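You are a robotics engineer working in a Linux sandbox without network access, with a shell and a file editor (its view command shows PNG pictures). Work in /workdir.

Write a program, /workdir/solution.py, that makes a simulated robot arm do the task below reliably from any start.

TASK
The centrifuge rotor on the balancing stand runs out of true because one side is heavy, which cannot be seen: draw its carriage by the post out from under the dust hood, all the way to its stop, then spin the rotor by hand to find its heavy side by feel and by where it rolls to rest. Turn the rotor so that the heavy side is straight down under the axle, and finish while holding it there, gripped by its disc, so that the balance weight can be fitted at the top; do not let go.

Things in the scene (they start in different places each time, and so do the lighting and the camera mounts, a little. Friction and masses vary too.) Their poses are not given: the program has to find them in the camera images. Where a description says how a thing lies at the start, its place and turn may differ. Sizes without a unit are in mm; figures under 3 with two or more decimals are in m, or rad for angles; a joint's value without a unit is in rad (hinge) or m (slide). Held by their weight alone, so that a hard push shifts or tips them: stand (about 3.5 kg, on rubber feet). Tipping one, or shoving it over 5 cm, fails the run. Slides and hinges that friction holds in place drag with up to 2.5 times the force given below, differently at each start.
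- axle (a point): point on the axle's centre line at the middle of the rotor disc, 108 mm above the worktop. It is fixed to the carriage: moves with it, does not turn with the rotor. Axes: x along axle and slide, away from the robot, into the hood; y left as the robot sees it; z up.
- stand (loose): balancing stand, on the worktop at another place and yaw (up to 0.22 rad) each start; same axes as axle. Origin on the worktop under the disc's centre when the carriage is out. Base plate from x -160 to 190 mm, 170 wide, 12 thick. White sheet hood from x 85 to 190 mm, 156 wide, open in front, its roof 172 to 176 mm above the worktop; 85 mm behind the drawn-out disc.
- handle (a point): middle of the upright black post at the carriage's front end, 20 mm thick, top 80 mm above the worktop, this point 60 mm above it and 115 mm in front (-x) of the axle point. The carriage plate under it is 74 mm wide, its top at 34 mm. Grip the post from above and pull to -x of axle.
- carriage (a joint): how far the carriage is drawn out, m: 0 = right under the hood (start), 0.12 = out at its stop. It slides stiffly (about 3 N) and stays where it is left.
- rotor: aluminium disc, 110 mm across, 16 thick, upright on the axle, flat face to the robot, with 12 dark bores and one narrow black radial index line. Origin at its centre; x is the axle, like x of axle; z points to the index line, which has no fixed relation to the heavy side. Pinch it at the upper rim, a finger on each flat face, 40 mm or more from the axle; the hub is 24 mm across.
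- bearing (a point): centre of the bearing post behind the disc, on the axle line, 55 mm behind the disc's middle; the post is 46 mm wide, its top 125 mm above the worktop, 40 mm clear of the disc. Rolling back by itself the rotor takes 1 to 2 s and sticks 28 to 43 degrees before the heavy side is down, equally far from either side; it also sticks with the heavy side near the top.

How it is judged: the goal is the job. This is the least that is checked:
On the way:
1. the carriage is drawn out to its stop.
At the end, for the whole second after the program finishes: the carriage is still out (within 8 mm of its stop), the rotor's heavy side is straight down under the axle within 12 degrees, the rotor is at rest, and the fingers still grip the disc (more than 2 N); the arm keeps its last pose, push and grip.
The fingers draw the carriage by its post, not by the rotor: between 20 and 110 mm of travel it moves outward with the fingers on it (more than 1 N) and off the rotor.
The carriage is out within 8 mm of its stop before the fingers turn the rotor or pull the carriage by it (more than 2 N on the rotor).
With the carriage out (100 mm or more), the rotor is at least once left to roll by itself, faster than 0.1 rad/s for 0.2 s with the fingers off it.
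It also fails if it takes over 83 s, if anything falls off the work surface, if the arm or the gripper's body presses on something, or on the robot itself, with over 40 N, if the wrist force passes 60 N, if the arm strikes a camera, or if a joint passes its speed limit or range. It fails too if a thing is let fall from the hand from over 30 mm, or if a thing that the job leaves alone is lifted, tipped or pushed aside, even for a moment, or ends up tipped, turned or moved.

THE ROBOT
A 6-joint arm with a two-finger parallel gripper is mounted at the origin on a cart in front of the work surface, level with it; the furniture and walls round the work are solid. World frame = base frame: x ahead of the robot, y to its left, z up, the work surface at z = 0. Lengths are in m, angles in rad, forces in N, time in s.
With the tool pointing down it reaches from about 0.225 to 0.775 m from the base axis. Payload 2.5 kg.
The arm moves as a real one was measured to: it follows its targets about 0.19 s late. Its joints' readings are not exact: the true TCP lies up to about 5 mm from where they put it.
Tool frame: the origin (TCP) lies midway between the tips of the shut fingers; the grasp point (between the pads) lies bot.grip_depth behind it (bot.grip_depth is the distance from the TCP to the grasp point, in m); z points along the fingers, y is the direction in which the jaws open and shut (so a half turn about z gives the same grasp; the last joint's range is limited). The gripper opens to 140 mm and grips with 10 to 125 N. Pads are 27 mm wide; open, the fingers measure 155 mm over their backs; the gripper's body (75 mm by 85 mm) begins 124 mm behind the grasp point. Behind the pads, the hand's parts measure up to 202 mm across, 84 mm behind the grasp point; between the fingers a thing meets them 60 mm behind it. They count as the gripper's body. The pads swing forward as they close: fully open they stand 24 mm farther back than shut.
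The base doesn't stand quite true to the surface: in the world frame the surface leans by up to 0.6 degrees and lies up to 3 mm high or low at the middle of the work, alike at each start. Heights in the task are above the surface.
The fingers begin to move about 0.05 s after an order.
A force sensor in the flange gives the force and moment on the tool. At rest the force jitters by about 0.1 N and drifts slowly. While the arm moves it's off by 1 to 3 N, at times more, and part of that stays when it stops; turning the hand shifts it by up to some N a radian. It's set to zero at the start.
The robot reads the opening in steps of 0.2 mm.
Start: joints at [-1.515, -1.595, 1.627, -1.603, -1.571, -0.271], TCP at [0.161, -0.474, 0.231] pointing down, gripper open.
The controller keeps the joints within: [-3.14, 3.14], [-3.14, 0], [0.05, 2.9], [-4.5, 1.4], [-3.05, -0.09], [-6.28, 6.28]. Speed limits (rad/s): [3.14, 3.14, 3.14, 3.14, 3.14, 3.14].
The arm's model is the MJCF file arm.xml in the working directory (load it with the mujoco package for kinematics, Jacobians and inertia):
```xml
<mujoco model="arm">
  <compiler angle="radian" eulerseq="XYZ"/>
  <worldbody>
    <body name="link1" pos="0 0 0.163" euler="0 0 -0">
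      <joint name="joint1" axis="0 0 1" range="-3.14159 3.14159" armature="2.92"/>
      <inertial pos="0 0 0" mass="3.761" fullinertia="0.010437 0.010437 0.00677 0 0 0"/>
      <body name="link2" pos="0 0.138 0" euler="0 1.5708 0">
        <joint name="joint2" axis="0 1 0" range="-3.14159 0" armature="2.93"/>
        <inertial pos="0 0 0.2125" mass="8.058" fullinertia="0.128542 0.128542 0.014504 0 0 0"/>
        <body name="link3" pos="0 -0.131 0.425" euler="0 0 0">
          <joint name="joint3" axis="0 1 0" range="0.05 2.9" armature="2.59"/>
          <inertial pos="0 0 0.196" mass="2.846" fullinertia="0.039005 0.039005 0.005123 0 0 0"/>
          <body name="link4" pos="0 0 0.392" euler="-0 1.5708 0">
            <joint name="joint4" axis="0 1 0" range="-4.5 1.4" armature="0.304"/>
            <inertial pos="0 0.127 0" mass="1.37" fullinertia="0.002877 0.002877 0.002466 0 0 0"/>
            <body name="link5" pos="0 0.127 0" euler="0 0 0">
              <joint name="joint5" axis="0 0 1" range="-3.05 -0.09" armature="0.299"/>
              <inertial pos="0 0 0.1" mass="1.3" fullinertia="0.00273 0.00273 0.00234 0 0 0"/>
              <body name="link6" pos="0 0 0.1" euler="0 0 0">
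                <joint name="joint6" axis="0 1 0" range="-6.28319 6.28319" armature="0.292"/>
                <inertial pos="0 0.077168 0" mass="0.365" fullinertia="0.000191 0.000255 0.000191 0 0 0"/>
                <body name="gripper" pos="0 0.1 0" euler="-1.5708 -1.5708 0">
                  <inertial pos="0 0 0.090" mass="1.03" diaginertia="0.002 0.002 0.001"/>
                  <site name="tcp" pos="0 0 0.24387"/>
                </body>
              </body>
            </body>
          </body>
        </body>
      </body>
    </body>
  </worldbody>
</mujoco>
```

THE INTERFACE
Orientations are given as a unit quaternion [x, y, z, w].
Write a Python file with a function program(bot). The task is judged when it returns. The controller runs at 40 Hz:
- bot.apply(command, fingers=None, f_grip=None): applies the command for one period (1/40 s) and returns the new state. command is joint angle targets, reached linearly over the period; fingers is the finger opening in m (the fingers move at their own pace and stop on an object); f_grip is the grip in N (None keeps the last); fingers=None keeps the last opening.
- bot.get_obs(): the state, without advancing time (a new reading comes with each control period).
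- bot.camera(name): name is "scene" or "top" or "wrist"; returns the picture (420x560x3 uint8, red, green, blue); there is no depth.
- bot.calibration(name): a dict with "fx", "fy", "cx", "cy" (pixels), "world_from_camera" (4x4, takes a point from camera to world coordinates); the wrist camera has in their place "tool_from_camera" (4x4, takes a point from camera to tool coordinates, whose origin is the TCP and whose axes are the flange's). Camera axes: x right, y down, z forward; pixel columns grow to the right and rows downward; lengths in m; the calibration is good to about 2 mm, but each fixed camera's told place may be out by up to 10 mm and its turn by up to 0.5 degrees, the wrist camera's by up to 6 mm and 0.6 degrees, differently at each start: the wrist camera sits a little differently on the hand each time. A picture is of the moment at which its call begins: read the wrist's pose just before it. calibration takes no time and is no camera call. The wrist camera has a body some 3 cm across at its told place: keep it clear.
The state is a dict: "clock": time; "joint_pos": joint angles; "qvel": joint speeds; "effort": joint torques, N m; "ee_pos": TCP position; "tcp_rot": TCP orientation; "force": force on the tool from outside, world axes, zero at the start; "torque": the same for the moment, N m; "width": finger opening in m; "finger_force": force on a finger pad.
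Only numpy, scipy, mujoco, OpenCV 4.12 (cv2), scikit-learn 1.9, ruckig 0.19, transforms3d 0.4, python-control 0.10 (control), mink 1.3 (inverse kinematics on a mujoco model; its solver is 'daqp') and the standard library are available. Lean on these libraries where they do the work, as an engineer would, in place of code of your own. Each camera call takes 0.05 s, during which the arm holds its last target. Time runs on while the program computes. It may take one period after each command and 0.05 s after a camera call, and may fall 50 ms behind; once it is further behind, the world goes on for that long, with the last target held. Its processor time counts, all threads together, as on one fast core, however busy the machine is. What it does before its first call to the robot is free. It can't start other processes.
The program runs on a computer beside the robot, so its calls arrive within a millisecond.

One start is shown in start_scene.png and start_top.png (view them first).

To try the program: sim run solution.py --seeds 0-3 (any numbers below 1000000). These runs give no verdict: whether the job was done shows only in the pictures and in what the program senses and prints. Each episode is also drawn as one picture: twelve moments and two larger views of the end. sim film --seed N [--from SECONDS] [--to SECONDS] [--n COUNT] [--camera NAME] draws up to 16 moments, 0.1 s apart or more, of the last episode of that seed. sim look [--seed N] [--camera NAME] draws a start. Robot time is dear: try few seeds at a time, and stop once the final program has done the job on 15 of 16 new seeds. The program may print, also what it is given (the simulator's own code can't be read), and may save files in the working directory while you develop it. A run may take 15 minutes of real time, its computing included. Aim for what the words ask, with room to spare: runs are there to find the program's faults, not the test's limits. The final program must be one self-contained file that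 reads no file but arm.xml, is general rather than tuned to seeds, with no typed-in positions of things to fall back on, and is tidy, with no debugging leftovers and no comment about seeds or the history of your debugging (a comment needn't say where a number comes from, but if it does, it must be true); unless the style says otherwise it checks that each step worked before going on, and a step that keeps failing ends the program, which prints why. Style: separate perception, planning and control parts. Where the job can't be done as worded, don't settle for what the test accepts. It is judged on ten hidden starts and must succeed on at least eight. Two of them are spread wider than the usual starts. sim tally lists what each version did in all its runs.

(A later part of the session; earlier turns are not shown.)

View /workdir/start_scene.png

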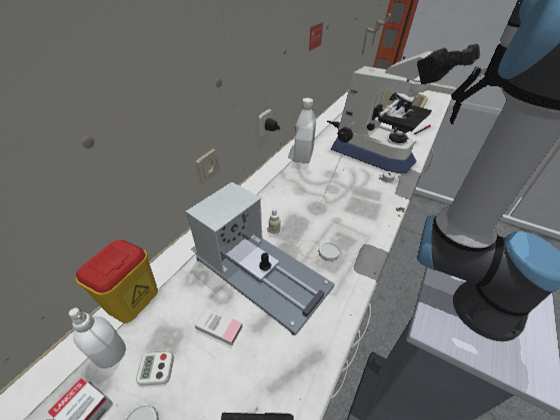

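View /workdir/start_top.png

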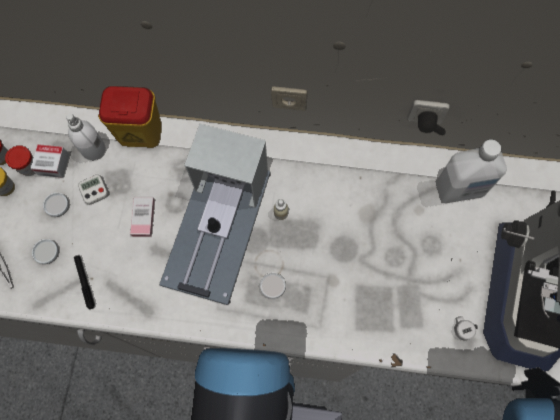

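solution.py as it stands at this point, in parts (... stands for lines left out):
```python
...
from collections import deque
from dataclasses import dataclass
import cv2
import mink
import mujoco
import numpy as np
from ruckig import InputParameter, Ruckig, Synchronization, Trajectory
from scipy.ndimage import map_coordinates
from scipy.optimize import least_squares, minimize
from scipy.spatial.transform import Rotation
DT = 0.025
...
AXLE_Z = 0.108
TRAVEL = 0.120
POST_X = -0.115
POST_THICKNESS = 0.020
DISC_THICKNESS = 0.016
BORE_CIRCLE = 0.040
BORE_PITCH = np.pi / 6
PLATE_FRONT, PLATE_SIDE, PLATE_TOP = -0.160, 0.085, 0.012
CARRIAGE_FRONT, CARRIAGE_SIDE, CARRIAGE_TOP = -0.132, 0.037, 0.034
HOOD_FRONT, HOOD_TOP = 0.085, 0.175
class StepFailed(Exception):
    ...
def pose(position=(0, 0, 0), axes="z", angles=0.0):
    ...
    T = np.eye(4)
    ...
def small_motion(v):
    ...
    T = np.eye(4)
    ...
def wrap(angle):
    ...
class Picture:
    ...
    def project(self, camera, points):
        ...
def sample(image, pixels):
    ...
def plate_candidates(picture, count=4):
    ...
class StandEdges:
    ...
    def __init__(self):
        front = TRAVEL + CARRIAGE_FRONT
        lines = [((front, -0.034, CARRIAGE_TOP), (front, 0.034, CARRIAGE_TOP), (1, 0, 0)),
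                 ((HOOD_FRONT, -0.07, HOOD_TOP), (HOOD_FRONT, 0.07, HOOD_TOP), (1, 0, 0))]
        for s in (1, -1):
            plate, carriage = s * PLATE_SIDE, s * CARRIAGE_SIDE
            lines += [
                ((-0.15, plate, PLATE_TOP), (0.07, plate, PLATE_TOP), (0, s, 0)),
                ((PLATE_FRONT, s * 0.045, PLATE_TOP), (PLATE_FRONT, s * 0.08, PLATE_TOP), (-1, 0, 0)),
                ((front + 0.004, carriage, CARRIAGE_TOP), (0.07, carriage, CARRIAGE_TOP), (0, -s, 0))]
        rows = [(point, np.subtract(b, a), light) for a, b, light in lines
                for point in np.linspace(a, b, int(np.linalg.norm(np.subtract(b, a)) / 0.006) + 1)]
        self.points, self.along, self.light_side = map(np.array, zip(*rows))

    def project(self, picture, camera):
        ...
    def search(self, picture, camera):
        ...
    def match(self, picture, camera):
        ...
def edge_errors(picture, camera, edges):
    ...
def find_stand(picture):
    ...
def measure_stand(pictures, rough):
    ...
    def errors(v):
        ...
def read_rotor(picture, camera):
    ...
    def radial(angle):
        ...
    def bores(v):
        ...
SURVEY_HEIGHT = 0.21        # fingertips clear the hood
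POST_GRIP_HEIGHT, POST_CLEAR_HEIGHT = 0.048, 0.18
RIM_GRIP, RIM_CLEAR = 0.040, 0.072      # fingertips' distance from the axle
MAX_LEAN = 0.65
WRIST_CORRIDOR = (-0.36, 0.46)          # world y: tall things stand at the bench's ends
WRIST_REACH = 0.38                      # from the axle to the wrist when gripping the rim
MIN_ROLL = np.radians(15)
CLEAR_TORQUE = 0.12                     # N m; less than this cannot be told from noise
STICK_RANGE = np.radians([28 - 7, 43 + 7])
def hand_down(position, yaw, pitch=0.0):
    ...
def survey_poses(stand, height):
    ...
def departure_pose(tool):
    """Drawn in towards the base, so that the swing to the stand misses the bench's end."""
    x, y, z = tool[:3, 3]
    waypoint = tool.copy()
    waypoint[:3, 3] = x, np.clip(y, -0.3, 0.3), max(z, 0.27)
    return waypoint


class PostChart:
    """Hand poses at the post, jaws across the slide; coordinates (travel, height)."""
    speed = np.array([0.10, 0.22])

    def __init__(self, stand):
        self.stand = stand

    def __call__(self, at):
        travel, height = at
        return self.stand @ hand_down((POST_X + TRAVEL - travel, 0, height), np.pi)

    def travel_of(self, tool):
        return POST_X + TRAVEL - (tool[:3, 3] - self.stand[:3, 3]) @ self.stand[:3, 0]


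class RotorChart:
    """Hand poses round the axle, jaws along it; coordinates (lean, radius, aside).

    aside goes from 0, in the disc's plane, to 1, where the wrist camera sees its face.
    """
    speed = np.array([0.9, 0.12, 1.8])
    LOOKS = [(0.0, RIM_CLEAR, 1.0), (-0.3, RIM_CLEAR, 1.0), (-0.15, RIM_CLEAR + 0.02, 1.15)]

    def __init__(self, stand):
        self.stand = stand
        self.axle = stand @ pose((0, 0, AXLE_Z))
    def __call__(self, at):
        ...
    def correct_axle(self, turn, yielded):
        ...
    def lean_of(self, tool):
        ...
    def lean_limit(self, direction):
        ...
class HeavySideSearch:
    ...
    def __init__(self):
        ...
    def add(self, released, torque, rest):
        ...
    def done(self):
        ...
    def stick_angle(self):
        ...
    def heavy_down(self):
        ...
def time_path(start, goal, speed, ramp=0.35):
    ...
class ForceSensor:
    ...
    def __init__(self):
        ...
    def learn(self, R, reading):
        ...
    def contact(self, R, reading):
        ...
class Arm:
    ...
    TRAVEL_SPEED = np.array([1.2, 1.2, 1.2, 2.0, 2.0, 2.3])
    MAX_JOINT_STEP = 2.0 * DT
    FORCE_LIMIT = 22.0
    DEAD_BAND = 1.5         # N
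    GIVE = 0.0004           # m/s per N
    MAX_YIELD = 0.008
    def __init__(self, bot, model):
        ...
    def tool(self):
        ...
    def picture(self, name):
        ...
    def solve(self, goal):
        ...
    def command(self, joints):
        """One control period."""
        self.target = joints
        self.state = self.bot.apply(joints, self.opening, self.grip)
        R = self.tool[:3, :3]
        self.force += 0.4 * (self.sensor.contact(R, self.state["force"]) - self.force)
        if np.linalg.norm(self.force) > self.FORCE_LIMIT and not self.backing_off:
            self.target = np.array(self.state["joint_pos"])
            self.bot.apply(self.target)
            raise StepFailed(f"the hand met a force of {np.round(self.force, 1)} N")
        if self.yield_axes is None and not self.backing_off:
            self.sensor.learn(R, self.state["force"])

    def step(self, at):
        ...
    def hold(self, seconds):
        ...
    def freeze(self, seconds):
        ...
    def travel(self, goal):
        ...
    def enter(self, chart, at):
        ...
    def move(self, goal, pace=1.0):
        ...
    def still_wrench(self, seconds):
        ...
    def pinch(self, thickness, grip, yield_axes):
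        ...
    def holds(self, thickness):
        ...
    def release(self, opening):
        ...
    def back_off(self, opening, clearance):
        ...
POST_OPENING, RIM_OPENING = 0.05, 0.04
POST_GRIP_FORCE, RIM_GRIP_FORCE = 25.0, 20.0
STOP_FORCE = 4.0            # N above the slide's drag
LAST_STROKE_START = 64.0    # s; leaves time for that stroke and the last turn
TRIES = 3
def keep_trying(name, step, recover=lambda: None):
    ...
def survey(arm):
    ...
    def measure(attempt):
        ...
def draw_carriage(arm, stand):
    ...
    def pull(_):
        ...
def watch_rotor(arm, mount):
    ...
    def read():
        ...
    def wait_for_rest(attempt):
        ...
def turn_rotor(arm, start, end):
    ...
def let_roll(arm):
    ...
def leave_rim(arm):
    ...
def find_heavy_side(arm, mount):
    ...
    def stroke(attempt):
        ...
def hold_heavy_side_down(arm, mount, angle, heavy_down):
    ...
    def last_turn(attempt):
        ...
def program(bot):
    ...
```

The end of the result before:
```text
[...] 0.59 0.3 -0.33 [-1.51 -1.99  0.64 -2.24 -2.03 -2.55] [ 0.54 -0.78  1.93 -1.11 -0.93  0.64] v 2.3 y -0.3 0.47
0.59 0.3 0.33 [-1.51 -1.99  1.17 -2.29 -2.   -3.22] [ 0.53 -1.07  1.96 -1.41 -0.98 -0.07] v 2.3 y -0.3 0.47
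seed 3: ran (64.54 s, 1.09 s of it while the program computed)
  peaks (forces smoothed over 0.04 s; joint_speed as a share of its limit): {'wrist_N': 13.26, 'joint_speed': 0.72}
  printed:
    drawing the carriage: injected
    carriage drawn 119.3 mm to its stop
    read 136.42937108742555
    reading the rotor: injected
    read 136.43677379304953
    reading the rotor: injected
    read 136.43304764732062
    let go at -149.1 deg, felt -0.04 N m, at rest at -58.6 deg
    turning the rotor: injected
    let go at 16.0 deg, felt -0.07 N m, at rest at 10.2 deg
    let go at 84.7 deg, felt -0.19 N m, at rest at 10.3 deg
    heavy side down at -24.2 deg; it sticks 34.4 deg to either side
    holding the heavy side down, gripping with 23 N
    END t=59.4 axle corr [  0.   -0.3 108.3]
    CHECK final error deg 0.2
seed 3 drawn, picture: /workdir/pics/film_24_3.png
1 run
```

```bash
cd /workdir; python - <<'E'
s=open('solution.py').read()
a="    LOOKS = [(0.0, RIM_CLEAR, 1.0), (-0.3, RIM_CLEAR, 1.0), (-0.15, RIM_CLEAR + 0.02, 1.15)]\n"
assert a in s
s=s.replace(a,"    LOOKS = [(-0.15, RIM_CLEAR, 1.0), (-0.3, RIM_CLEAR + 0.02, 1.15), (0.0, RIM_CLEAR, 1.0)]\n")
s=s.replace('''    aside goes from 0, in the disc's plane, to 1, where the wrist camera sees its face.
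''','''    aside goes from 0, in the disc's plane, to 1, where the wrist camera sees its face.
    LOOKS are the places to read the rotor from, in order of preference.
''')
s=s.replace('''        self.target = joints
''','''        self.target = joints
''')
open('solution.py','w').write(s)
E
sed -n '255,700p' solution.py; awk 'length>101' solution.py; dev/py dev/t7.py | cut -c1-20,85-
```

```text
WRIST_CORRIDOR = (-0.36, 0.46)          # world y: tall things stand at the bench's ends
WRIST_REACH = 0.38                      # from the axle to the wrist when gripping the rim
MIN_ROLL = np.radians(15)
CLEAR_TORQUE = 0.12                     # N m; less than this cannot be told from noise
STICK_RANGE = np.radians([28 - 7, 43 + 7])


def hand_down(position, yaw, pitch=0.0):
    return pose(position, "yzx", (pitch, yaw, np.pi))


def survey_poses(stand, height):
    """Views turned and tilted enough to tell the camera's mount from the stand's place."""
    return [stand @ hand_down((-0.05, 0, height), 0),
            stand @ hand_down((-0.02, -0.04, height), np.pi / 2, -0.3),
            stand @ hand_down((0, 0, height), np.pi)]


def departure_pose(tool):
    """Drawn in towards the base, so that the swing to the stand misses the bench's end."""
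    x, y, z = tool[:3, 3]
    waypoint = tool.copy()
    waypoint[:3, 3] = x, np.clip(y, -0.3, 0.3), max(z, 0.27)
    return waypoint


class PostChart:
    """Hand poses at the post, jaws across the slide; coordinates (travel, height)."""
    speed = np.array([0.10, 0.22])

    def __init__(self, stand):
        self.stand = stand

    def __call__(self, at):
        travel, height = at
        return self.stand @ hand_down((POST_X + TRAVEL - travel, 0, height), np.pi)

    def travel_of(self, tool):
        return POST_X + TRAVEL - (tool[:3, 3] - self.stand[:3, 3]) @ self.stand[:3, 0]


class RotorChart:
    """Hand poses round the axle, jaws along it; coordinates (lean, radius, aside).

    aside goes from 0, in the disc's plane, to 1, where the wrist camera sees its face.
    LOOKS are the places to read the rotor from, in order of preference.
    """
    speed = np.array([0.9, 0.12, 1.8])
    LOOKS = [(-0.15, RIM_CLEAR, 1.0), (-0.3, RIM_CLEAR + 0.02, 1.15), (0.0, RIM_CLEAR, 1.0)]

    def __init__(self, stand):
        self.stand = stand
        self.axle = stand @ pose((0, 0, AXLE_Z))

    def __call__(self, at):
        lean, radius, aside = at
        hand = hand_down((-0.07 * aside, -0.06 * aside, radius - 0.01 * aside),
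                         np.pi / 2, -0.35 * aside)
        return self.axle @ pose(axes="x", angles=lean) @ hand

    def correct_axle(self, turn, yielded):
        """Move the axle to where a turn would have needed no yielding of the hand."""
        swing = np.eye(2) - pose(axes="x", angles=turn)[1:3, 1:3]
        error = np.linalg.solve(swing, (self.axle[:3, :3].T @ yielded)[1:])
        self.axle = self.axle @ pose((0, *np.clip(error, -0.004, 0.004)))

    def lean_of(self, tool):
        fingers = self.stand[:3, :3].T @ tool[:3, 2]
        return np.arctan2(fingers[1], -fingers[2])

    def lean_limit(self, direction):
        """The farthest lean in a direction that keeps the wrist inside its corridor."""
        y = self.stand[1, 3]
        room = y - WRIST_CORRIDOR[0] if direction > 0 else WRIST_CORRIDOR[1] - y
        return direction * np.arcsin(np.clip(room / WRIST_REACH, 0.15, np.sin(MAX_LEAN)))


class HeavySideSearch:
    """Chooses which way to turn the rotor, and judges the rests it rolls to."""

    def __init__(self):
        self.direction = 1
        self.rests = {}     # by the side of straight down on which the heavy side stuck

    def add(self, released, torque, rest):
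        """A rest counts if the rotor clearly rolled there, and not against the felt torque."""
        roll = wrap(rest - released)
        if abs(roll) < MIN_ROLL or torque * np.sign(roll) < -CLEAR_TORQUE:
            return
        side = -1 if roll > 0 else 1
        self.rests[side] = rest
        self.direction = -side
        if self.done and not STICK_RANGE[0] < self.stick_angle < STICK_RANGE[1]:
            del self.rests[-side]

    @property
    def done(self):
        return len(self.rests) == 2

    @property
    def stick_angle(self):
        return wrap(self.rests[1] - self.rests[-1]) / 2

    @property
    def heavy_down(self):
        """The index line's angle when the heavy side is straight down."""
        return wrap(self.rests[-1] + self.stick_angle)


def time_path(start, goal, speed, ramp=0.35):
    """Samples, one per period, of a smooth straight move from rest to rest."""
    move = InputParameter(len(start))
    move.synchronization = Synchronization.Phase
    move.current_position, move.target_position = list(start), list(goal)
    move.max_velocity = list(speed)
    move.max_acceleration = list(speed / ramp)
    move.max_jerk = list(speed / ramp / 0.1)
    path = Trajectory(len(start))
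    Ruckig(len(start)).calculate(move, path)
    times = np.minimum(np.arange(DT, path.duration + DT, DT), path.duration)
    return [np.array(path.at_time(t)[0]) for t in times]


# ========================================== control ==========================================

class ForceSensor:
    """Contact force, less the sensor's offset, which turns with the hand.

    The offset is R @ a + b for hand orientation R; a is learned while nothing is touched.
    """

    def __init__(self):
        self.normal, self.moment = 0.1 * np.eye(6), np.zeros(6)
        self.turning, self.fixed = np.zeros(3), np.zeros(3)

    def learn(self, R, reading):
        row = np.hstack([R, np.eye(3)])
        self.normal += row.T @ row
        self.moment += row.T @ reading
        self.turning, self.fixed = np.split(np.linalg.solve(self.normal, self.moment), 2)

    def contact(self, R, reading):
        return reading - R @ self.turning - self.fixed


class Arm:
    """Guarded moves; with something in the fingers the hand yields to side loads."""
    TRAVEL_SPEED = np.array([1.2, 1.2, 1.2, 2.0, 2.0, 2.3])
    MAX_JOINT_STEP = 2.0 * DT
    FORCE_LIMIT = 22.0
    DEAD_BAND = 1.5         # N
    GIVE = 0.0004           # m/s per N
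    MAX_YIELD = 0.008

    def __init__(self, bot, model):
        self.bot = bot
        self.kinematics = mink.Configuration(model)
        self.task = mink.FrameTask("tcp", "site", position_cost=1.0, orientation_cost=0.3)
        self.sensor = ForceSensor()
        self.state = bot.get_obs()
        self.target = np.array(self.state["joint_pos"])
        self.opening, self.grip = self.state["width"], 20.0
        self.force = np.zeros(3)
        self.chart, self.at = None, None
        self.trail = deque(maxlen=10)   # the arm lags; it has got to about the oldest of these
        self.yield_axes = None          # set while the fingers are on something
        self.yielded = np.zeros(3)
        self.backing_off = False

    @property
    def tool(self):
        T = pose(self.state["ee_pos"])
        T[:3, :3] = Rotation.from_quat(self.state["tcp_rot"]).as_matrix()
        return T

    def picture(self, name):
        self.state = self.bot.get_obs()
        red = np.float32(self.bot.camera(name)[..., 0])
        return Picture(red, self.bot.calibration(name), self.tool)

    def solve(self, goal):
        self.kinematics.update(self.target)
        self.task.set_target(mink.SE3.from_matrix(goal))
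        for _ in range(60):
            if np.linalg.norm(self.task.compute_error(self.kinematics)) < 2e-5:
                return self.kinematics.q.copy()
            step = mink.solve_ik(self.kinematics, [self.task], 1.0, "daqp", damping=1e-6)
            self.kinematics.integrate_inplace(step / max(1.0, np.abs(step).max() / 0.4), 1.0)
        raise StepFailed(f"the arm cannot reach {np.round(goal[:3, 3], 3)}")

    def command(self, joints):
        """One control period."""
        self.target = joints
        self.state = self.bot.apply(joints, self.opening, self.grip)
        R = self.tool[:3, :3]
        self.force += 0.4 * (self.sensor.contact(R, self.state["force"]) - self.force)
        if np.linalg.norm(self.force) > self.FORCE_LIMIT and not self.backing_off:
            self.target = np.array(self.state["joint_pos"])
            self.bot.apply(self.target)
            raise StepFailed(f"the hand met a force of {np.round(self.force, 1)} N")
        if self.yield_axes is None and not self.backing_off:
            self.sensor.learn(R, self.state["force"])

    def step(self, at):
        """One control period towards a point of the chart."""
        self.at = np.array(at, float)
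        self.trail.append(self.at)
        goal = self.chart(self.at)
        if self.yield_axes is None:
            self.yielded *= 0.9
        else:
            load = goal[:3, :3].T @ self.force
            load -= np.clip(load, -self.DEAD_BAND, self.DEAD_BAND)
            self.yielded += goal[:3, :3] @ (self.yield_axes * load) * self.GIVE * DT
            self.yielded = np.clip(self.yielded, -self.MAX_YIELD, self.MAX_YIELD)
        goal[:3, 3] += self.yielded
        joints = self.solve(goal)
        periods = int(np.abs(joints - self.target).max() / self.MAX_JOINT_STEP) + 1
        for between in np.linspace(self.target, joints, periods + 1)[1:]:
            self.command(between)

    def hold(self, seconds):
        """Stay at the chart's point, still yielding."""
        for _ in range(round(seconds / DT)):
            self.step(self.at)

    def freeze(self, seconds):
        """Keep the joint targets."""
        for _ in range(round(seconds / DT)):
            self.command(self.target)

    def travel(self, goal):
        """Move in joint space, in the open."""
        for joints in time_path(self.target, self.solve(goal), self.TRAVEL_SPEED, ramp=0.4):
            self.command(joints)

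    def enter(self, chart, at):
        self.travel(chart(at))
        self.chart, self.at = chart, np.array(at, float)
        self.trail.extend([self.at] * self.trail.maxlen)

    def move(self, goal, pace=1.0):
        """Move straight in the chart's coordinates."""
        for at in time_path(self.at, goal, self.chart.speed * pace, ramp=0.35 * pace):
            self.step(at)

    def still_wrench(self, seconds):
        """Mean force, and moment about the world's origin, with the arm held still."""
        readings = []
        for _ in range(round(seconds / DT)):
            self.command(self.target)
            readings.append(np.r_[self.state["force"], self.state["torque"]])
        force, moment = np.split(np.mean(readings, axis=0), 2)
        sensor = self.kinematics.get_transform_frame_to_world("link6", "body").as_matrix()[:3, 3]
        return np.array([force, moment + np.cross(sensor, force)])

    def pinch(self, thickness, grip, yield_axes):
        """Close the fingers and check that they hold something that thick."""
        self.hold(0.3)
        self.sensor.fixed += self.force
        self.force[:] = 0
        self.yield_axes = np.array(yield_axes)
        self.opening, self.grip = 0.0, grip
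        for _ in range(round(2.0 / DT)):
            self.hold(DT)
            if self.holds(thickness):
                return self.hold(0.3)
        raise StepFailed(f"the fingers closed to {self.state['width'] * 1000:.1f} mm, "
                         f"not on {thickness * 1000:.0f} mm")

    def holds(self, thickness):
        return abs(self.state["width"] - thickness) < 0.003 and self.state["finger_force"] > 4

    def release(self, opening):
        self.opening = opening
        for _ in range(round(1.5 / DT)):
            self.command(self.target)
            if self.state["width"] > opening - 0.004:
                self.yield_axes = None
                return
        raise StepFailed("the fingers did not open")

    def back_off(self, opening, clearance):
        """After a failure: let go and withdraw, even if a contact force is still there.

        In both charts the second coordinate is the one that leads out along the fingers.
        """
        self.backing_off = True
        self.release(opening)
        self.at = self.trail[0]
        self.move((self.at[0], clearance, *self.at[2:]), pace=0.5)
        self.backing_off = False


# ========================================== the job ==========================================

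POST_OPENING, RIM_OPENING = 0.05, 0.04
POST_GRIP_FORCE, RIM_GRIP_FORCE = 25.0, 20.0
STOP_FORCE = 4.0            # N above the slide's drag
LAST_STROKE_START = 64.0    # s; leaves time for that stroke and the last turn
TRIES = 3


def keep_trying(name, step, recover=lambda: None):
    """Run step(attempt) until it works, recovering in between; give up after a few tries."""
    for attempt in range(TRIES):
        try:
            return step(attempt)
        except StepFailed as failure:
            print(f"{name}: {failure}")
            recover()
    raise StepFailed(f"{name} failed {TRIES} times")


def survey(arm):
    """The stand's pose in the world and the wrist camera's on the tool."""
    rough = keep_trying("finding the stand", lambda _: find_stand(arm.picture("top")))
    arm.travel(departure_pose(arm.tool))

    def measure(attempt):
        pictures = []
        for view in survey_poses(rough, SURVEY_HEIGHT + 0.03 * attempt):
            arm.travel(view)
            arm.freeze(0.4)
            pictures.append(arm.picture("wrist"))
        return measure_stand(pictures, rough)

    return keep_trying("measuring the stand", measure)


def draw_carriage(arm, stand):
    """Pull the carriage by its post until the stop is felt, then lift the hand off."""
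    chart = PostChart(stand)

    def pull(_):
        travel = min(arm.at[0], TRAVEL)
        arm.move((travel, arm.at[1]))
        arm.move((travel, POST_GRIP_HEIGHT))
        arm.pinch(POST_THICKNESS, POST_GRIP_FORCE, yield_axes=(0, 1, 1))
        arm.move((TRAVEL - 0.010, POST_GRIP_HEIGHT))
        drag = []
        for travel in np.arange(TRAVEL - 0.010, TRAVEL + 0.012, 0.008 * DT):
            arm.step((travel, POST_GRIP_HEIGHT))
            drag.append(arm.force @ stand[:3, 0])
            drawn = chart.travel_of(arm.tool)
            if drawn > TRAVEL - 0.004 and drag[-1] > np.median(drag) + STOP_FORCE:
                break
        else:
            raise StepFailed("the stop was not felt")
        if not arm.holds(POST_THICKNESS):
            raise StepFailed("the post slipped from the fingers")
        arm.step((drawn, POST_GRIP_HEIGHT))
        return drawn

    arm.opening = POST_OPENING
    arm.enter(chart, (0, SURVEY_HEIGHT))
    drawn = keep_trying("drawing the carriage", pull,
                        lambda: arm.back_off(POST_OPENING, POST_CLEAR_HEIGHT))
    arm.release(POST_OPENING)
    arm.move((drawn, POST_CLEAR_HEIGHT))
    print(f"carriage drawn {drawn * 1000:.1f} mm to its stop")


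def watch_rotor(arm, mount):
    """From the look pose, wait until the rotor is at rest and return its angle."""
    to_stand = np.linalg.inv(arm.chart.stand)

    def read():
        arm.hold(0.3)
        picture = arm.picture("wrist")
        return read_rotor(picture, to_stand @ picture.tool @ mount)

    def wait_for_rest(attempt):
        arm.move(RotorChart.LOOKS[attempt])
        angle = read()
        for _ in range(8):
            last, angle = angle, read()
            if abs(wrap(angle - last)) < np.radians(0.6):
                return angle
        raise StepFailed("it does not come to rest")

    return keep_trying("reading the rotor", wait_for_rest)


def turn_rotor(arm, start, end):
    """Pinch the rim at one lean and swing to another; returns the turn the hand made."""
    arm.move((start, RIM_CLEAR, 0))
    arm.move((start, RIM_GRIP, 0))
    arm.pinch(DISC_THICKNESS, RIM_GRIP_FORCE, yield_axes=(1, 1, 1))
    before = arm.chart.lean_of(arm.tool)
    arm.move((end, RIM_GRIP, 0), pace=0.7)
    arm.hold(0.4)
    arm.freeze(0.3)
    turn = arm.chart.lean_of(arm.tool) - before
    if not arm.holds(DISC_THICKNESS):
        raise StepFailed("the disc slipped from the fingers")
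    if abs(turn - (end - start)) > np.radians(2):
        raise StepFailed("the hand did not complete the turn")
    return turn


def let_roll(arm):
    """Let go of the rim; returns the torque about the axle that the fingers were holding."""
    held = arm.still_wrench(0.35)
    arm.release(RIM_OPENING)
    force, moment = held - arm.still_wrench(0.35)
    axle = arm.chart.axle
    return (moment - np.cross(axle[:3, 3], force)) @ axle[:3, 0]


def leave_rim(arm):
    arm.back_off(RIM_OPENING, RIM_CLEAR)


def find_heavy_side(arm, mount):
    """Let the rotor roll from both sides; returns its angle now and with the heavy side down."""
    chart, search = arm.chart, HeavySideSearch()
    angle = watch_rotor(arm, mount)

    def stroke(attempt):
        before = watch_rotor(arm, mount) if attempt else angle
        start, end = chart.lean_limit(-search.direction), chart.lean_limit(search.direction)
        turn = turn_rotor(arm, start, end)
        yielded = arm.yielded.copy()
        torque = let_roll(arm)
        arm.move((end, RIM_CLEAR, 0))
        chart.correct_axle(turn, yielded)
        return wrap(before + turn), torque

    while not search.done:
        if arm.state["clock"] > LAST_STROKE_START:
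            raise StepFailed("the rotor did not roll to rest from both sides in time")
        released, torque = keep_trying("turning the rotor", stroke, lambda: leave_rim(arm))
        angle = watch_rotor(arm, mount)
        search.add(released, torque, angle)
        print(f"let go at {np.degrees(released):.1f} deg, felt {torque:+.2f} N m, "
              f"at rest at {np.degrees(angle):.1f} deg")
    print(f"heavy side down at {np.degrees(search.heavy_down):.1f} deg; "
          f"it sticks {np.degrees(search.stick_angle):.1f} deg to either side")
    return angle, search.heavy_down


def hold_heavy_side_down(arm, mount, angle, heavy_down):
    """The last turn ends with the hand leaning aside, leaving the top free for the weight."""
    def last_turn(attempt):
        turn = wrap(heavy_down - (watch_rotor(arm, mount) if attempt else angle))
                ((PLATE_FRONT, s * 0.045, PLATE_TOP), (PLATE_FRONT, s * 0.08, PLATE_TOP), (-1, 0, 0)),
                ((front + 0.004, carriage, CARRIAGE_TOP), (0.07, carriage, CARRIAGE_TOP), (0, -s, 0))]
0.4 -0.29 -0.33 [-1. -0.24] v 2.3 y -0.36 -0.01
0.4 -0.29 0.33 [-1.5-0.24] v 2.3 y -0.41 -0.0
0.4 0 -0.33 [-1.51 -01] v 2.3 y -0.3 0.24
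0.4 0 0.33 [-1.51 -24] v 2.3 y -0.3 0.24
0.4 0.3 -0.33 [-1.510.77] v 2.3 y -0.3 0.47
0.4 0.3 0.33 [-1.51 .05] v 2.3 y -0.3 0.47
0.59 -0.29 -0.33 [-18 -0.24] v 2.3 y -0.38 -0.02
0.59 -0.29 0.33 [-1. -0.24] v 2.3 y -0.41 -0.02
0.59 0 -0.33 [-1.51 .11] v 2.3 y -0.3 0.24
0.59 0 0.33 [-1.51 -24] v 2.3 y -0.3 0.24
0.59 0.3 -0.33 [-1.5 0.64] v 2.3 y -0.3 0.47
0.59 0.3 0.33 [-1.510.07] v 2.3 y -0.3 0.47
```

```bash
cd /workdir; python - <<'E'
s=open('solution.py').read()
a=s.index("        lines = [((front"); b=s.index("        rows = [(point")
s=s[:a]+'''        # Each line: its two ends, and the direction of its lighter side.
        lines = [((front, -0.034, CARRIAGE_TOP), (front, 0.034, CARRIAGE_TOP), (1, 0, 0)),
                 ((HOOD_FRONT, -0.07, HOOD_TOP), (HOOD_FRONT, 0.07, HOOD_TOP), (1, 0, 0))]
        for s in (1, -1):
            plate, carriage = (s * PLATE_SIDE, PLATE_TOP), (s * CARRIAGE_SIDE, CARRIAGE_TOP)
            lines += [((-0.15, *plate), (0.07, *plate), (0, s, 0)),
                      ((PLATE_FRONT, s * 0.045, PLATE_TOP), (PLATE_FRONT, s * 0.08, PLATE_TOP),
                       (-1, 0, 0)),
                      ((front + 0.004, *carriage), (0.07, *carriage), (0, -s, 0))]
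'''+s[b:]
open('solution.py','w').write(s)
E
dev/py dev/t3.py | head -1; md5sum solution.py; sim run solution.py --seeds 5000-5003
```

```text
[526.29  49.8    2.36] [   2.7    -3.44 -210.57] [ 5.37 -2.69  0.25] 2.088623651
2554fe10fece3d4c2b10081723550dd8  solution.py
seed 5000: ran (49.29 s, 0.94 s of it while the program computed)
  peaks (forces smoothed over 0.04 s; joint_speed as a share of its limit): {'wrist_N': 13.13, 'joint_speed': 0.72}
  printed:
    carriage drawn 120.4 mm to its stop
    let go at -119.8 deg, felt +0.03 N m, at rest at -30.6 deg
    let go at 43.9 deg, felt -0.17 N m, at rest at 33.3 deg
    let go at 107.8 deg, felt -0.16 N m, at rest at 33.3 deg
    heavy side down at 1.4 deg; it sticks 32.0 deg to either side
    holding the heavy side down, gripping with 23 N
seed 5001: ran (49.88 s, 0.96 s of it while the program computed)
  peaks (forces smoothed over 0.04 s; joint_speed as a share of its limit): {'wrist_N': 13.79, 'joint_speed': 0.71}
  printed:
    carriage drawn 120.4 mm to its stop
    let go at -58.9 deg, felt +0.00 N m, at rest at 2.2 deg
    let go at 76.6 deg, felt -0.13 N m, at rest at 65.2 deg
    let go at 139.6 deg, felt -0.09 N m, at rest at 65.2 deg
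    heavy side down at 33.7 deg; it sticks 31.5 deg to either side
    holding the heavy side down, gripping with 24 N
seed 5002: ran (49.88 s, 1.03 s of it while the program computed)
  peaks (forces smoothed over 0.04 s; joint_speed as a share of its limit): {'wrist_N': 13.56, 'joint_speed': 0.71}
  printed:
    carriage drawn 120.3 mm to its stop
    let go at 165.2 deg, felt -0.05 N m, at rest at -115.1 deg
    let go at -40.7 deg, felt -0.09 N m, at rest at -43.6 deg
    let go at 30.9 deg, felt -0.14 N m, at rest at -43.5 deg
    heavy side down at -79.3 deg; it sticks 35.8 deg to either side
    holding the heavy side down, gripping with 24 N
seed 5003: ran (49.5 s, 1.12 s of it while the program computed)
  peaks (forces smoothed over 0.04 s; joint_speed as a share of its limit): {'wrist_N': 15.19, 'joint_speed': 0.72}
  printed:
    carriage drawn 120.5 mm to its stop
    let go at -58.9 deg, felt -0.03 N m, at rest at 18.6 deg
    let go at 93.0 deg, felt -0.16 N m, at rest at 82.5 deg
    let go at 156.9 deg, felt -0.19 N m, at rest at 82.5 deg
    heavy side down at 50.6 deg; it sticks 32.0 deg to either side
    holding the heavy side down, gripping with 23 N
seed 5000 drawn, picture: /workdir/pics/film_28_5000.png
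seed 5001 drawn, picture: /workdir/pics/film_28_5001.png
seed 5002 drawn, picture: /workdir/pics/film_28_5002.png
seed 5003 drawn, picture: /workdir/pics/film_28_5003.png
4 run
```

View /workdir/pics/film_28_5000.png

```bash
cd /workdir; sim run solution.py --seeds 5004-5009
```

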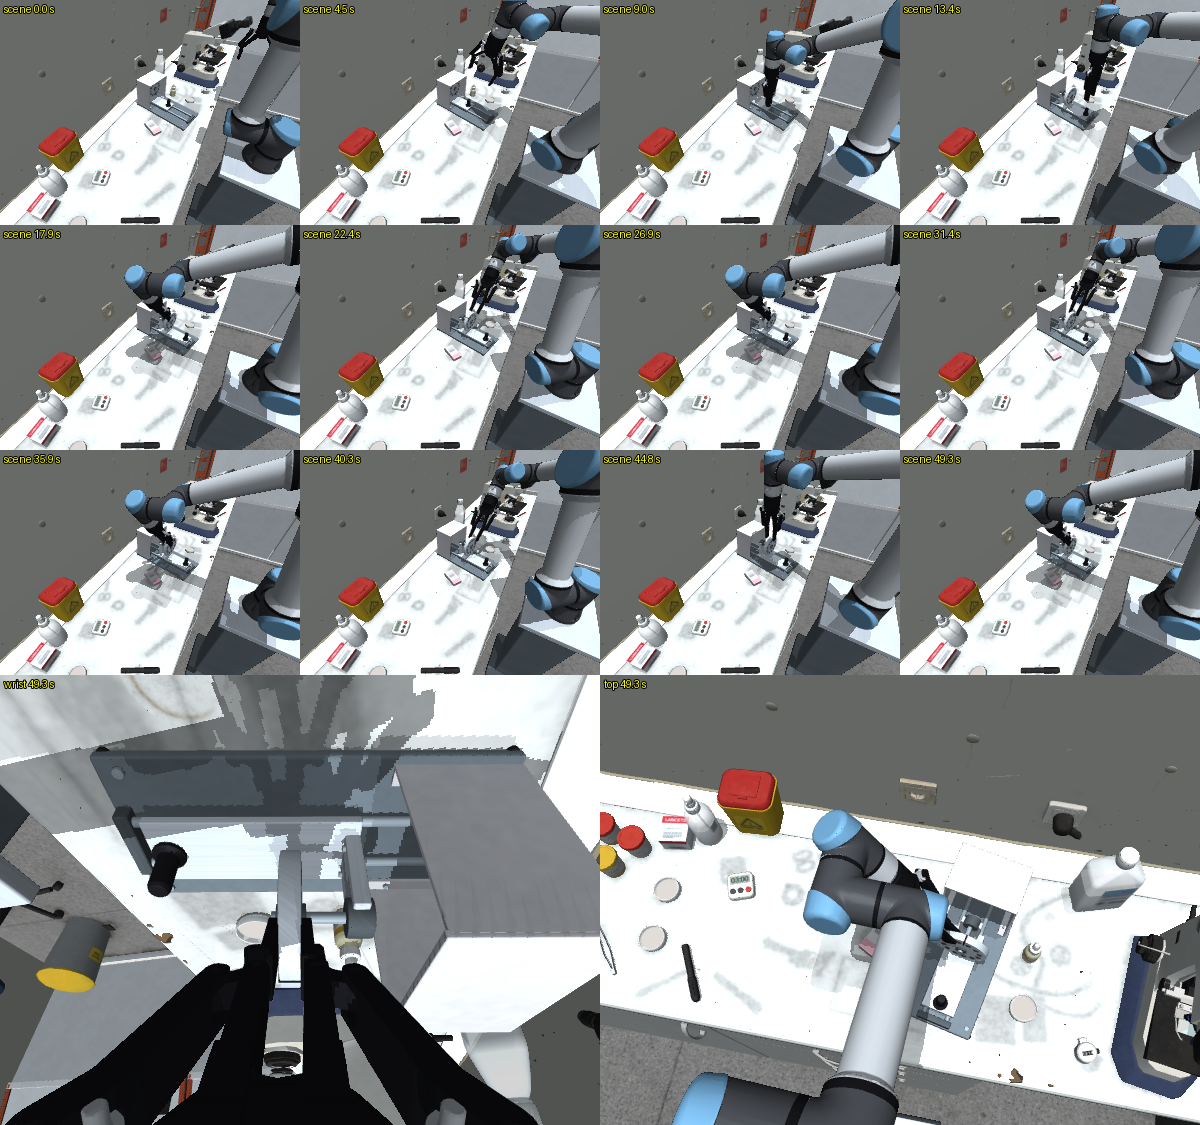

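```text
seed 5004: ran (49.61 s, 0.88 s of it while the program computed)
  peaks (forces smoothed over 0.04 s; joint_speed as a share of its limit): {'wrist_N': 13.83, 'joint_speed': 0.72}
  printed:
    carriage drawn 120.5 mm to its stop
    let go at -167.3 deg, felt -0.00 N m, at rest at -76.5 deg
    let go at -2.1 deg, felt -0.10 N m, at rest at -5.2 deg
    let go at 69.2 deg, felt -0.14 N m, at rest at -5.1 deg
    heavy side down at -40.8 deg; it sticks 35.7 deg to either side
    holding the heavy side down, gripping with 24 N
seed 5005: ran (49.9 s, 1.07 s of it while the program computed)
  peaks (forces smoothed over 0.04 s; joint_speed as a share of its limit): {'wrist_N': 12.93, 'joint_speed': 0.72}
  printed:
    carriage drawn 120.4 mm to its stop
    let go at -75.0 deg, felt -0.10 N m, at rest at -22.3 deg
    let go at 52.2 deg, felt -0.12 N m, at rest at 43.6 deg
    let go at 118.0 deg, felt -0.14 N m, at rest at 43.6 deg
    heavy side down at 10.7 deg; it sticks 32.9 deg to either side
    holding the heavy side down, gripping with 24 N
seed 5006: ran (49.96 s, 1.18 s of it while the program computed)
  peaks (forces smoothed over 0.04 s; joint_speed as a share of its limit): {'wrist_N': 14.44, 'joint_speed': 0.72}
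  printed:
    carriage drawn 120.4 mm to its stop
    let go at -40.5 deg, felt +0.07 N m, at rest at 31.5 deg
    let go at 105.9 deg, felt -0.19 N m, at rest at 101.2 deg
    let go at 175.6 deg, felt -0.22 N m, at rest at 101.3 deg
    heavy side down at 66.4 deg; it sticks 34.9 deg to either side
    holding the heavy side down, gripping with 23 N
seed 5007: ran (50.6 s, 1.2 s of it while the program computed)
  peaks (forces smoothed over 0.04 s; joint_speed as a share of its limit): {'wrist_N': 14.75, 'joint_speed': 0.72}
  printed:
    carriage drawn 120.3 mm to its stop
    let go at 62.1 deg, felt -0.01 N m, at rest at 158.2 deg
    let go at -127.3 deg, felt -0.16 N m, at rest at -140.1 deg
    reading the rotor: the rotor's index line is not in sight
    let go at -65.7 deg, felt -0.19 N m, at rest at -140.3 deg
    heavy side down at -171.0 deg; it sticks 30.8 deg to either side
    holding the heavy side down, gripping with 25 N
seed 5008: ran (48.36 s, 1.23 s of it while the program computed)
  peaks (forces smoothed over 0.04 s; joint_speed as a share of its limit): {'wrist_N': 13.7, 'joint_speed': 0.72}
  printed:
    carriage drawn 120.7 mm to its stop
    let go at 167.7 deg, felt -0.10 N m, at rest at -85.6 deg
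    let go at -18.7 deg, felt -0.14 N m, at rest at -24.5 deg
    let go at 42.4 deg, felt -0.12 N m, at rest at -24.5 deg
    heavy side down at -55.1 deg; it sticks 30.6 deg to either side
    holding the heavy side down, gripping with 24 N
seed 5009: ran (49.69 s, 0.89 s of it while the program computed)
  peaks (forces smoothed over 0.04 s; joint_speed as a share of its limit): {'wrist_N': 15.25, 'joint_speed': 0.72}
  printed:
    carriage drawn 120.3 mm to its stop
    let go at 112.6 deg, felt -0.08 N m, at rest at -177.3 deg
    let go at -102.9 deg, felt -0.14 N m, at rest at -102.7 deg
    let go at -28.3 deg, felt -0.13 N m, at rest at -95.3 deg
    heavy side down at -136.3 deg; it sticks 41.0 deg to either side
    holding the heavy side down, gripping with 23 N
seed 5004 drawn, picture: /workdir/pics/film_34_5004.png
seed 5005 drawn, picture: /workdir/pics/film_34_5005.png
seed 5006 drawn, picture: /workdir/pics/film_34_5006.png
seed 5007 drawn, picture: /workdir/pics/film_34_5007.png
seed 5008 drawn, picture: /workdir/pics/film_34_5008.png
seed 5009 drawn, picture: /workdir/pics/film_34_5009.png
6 run
```

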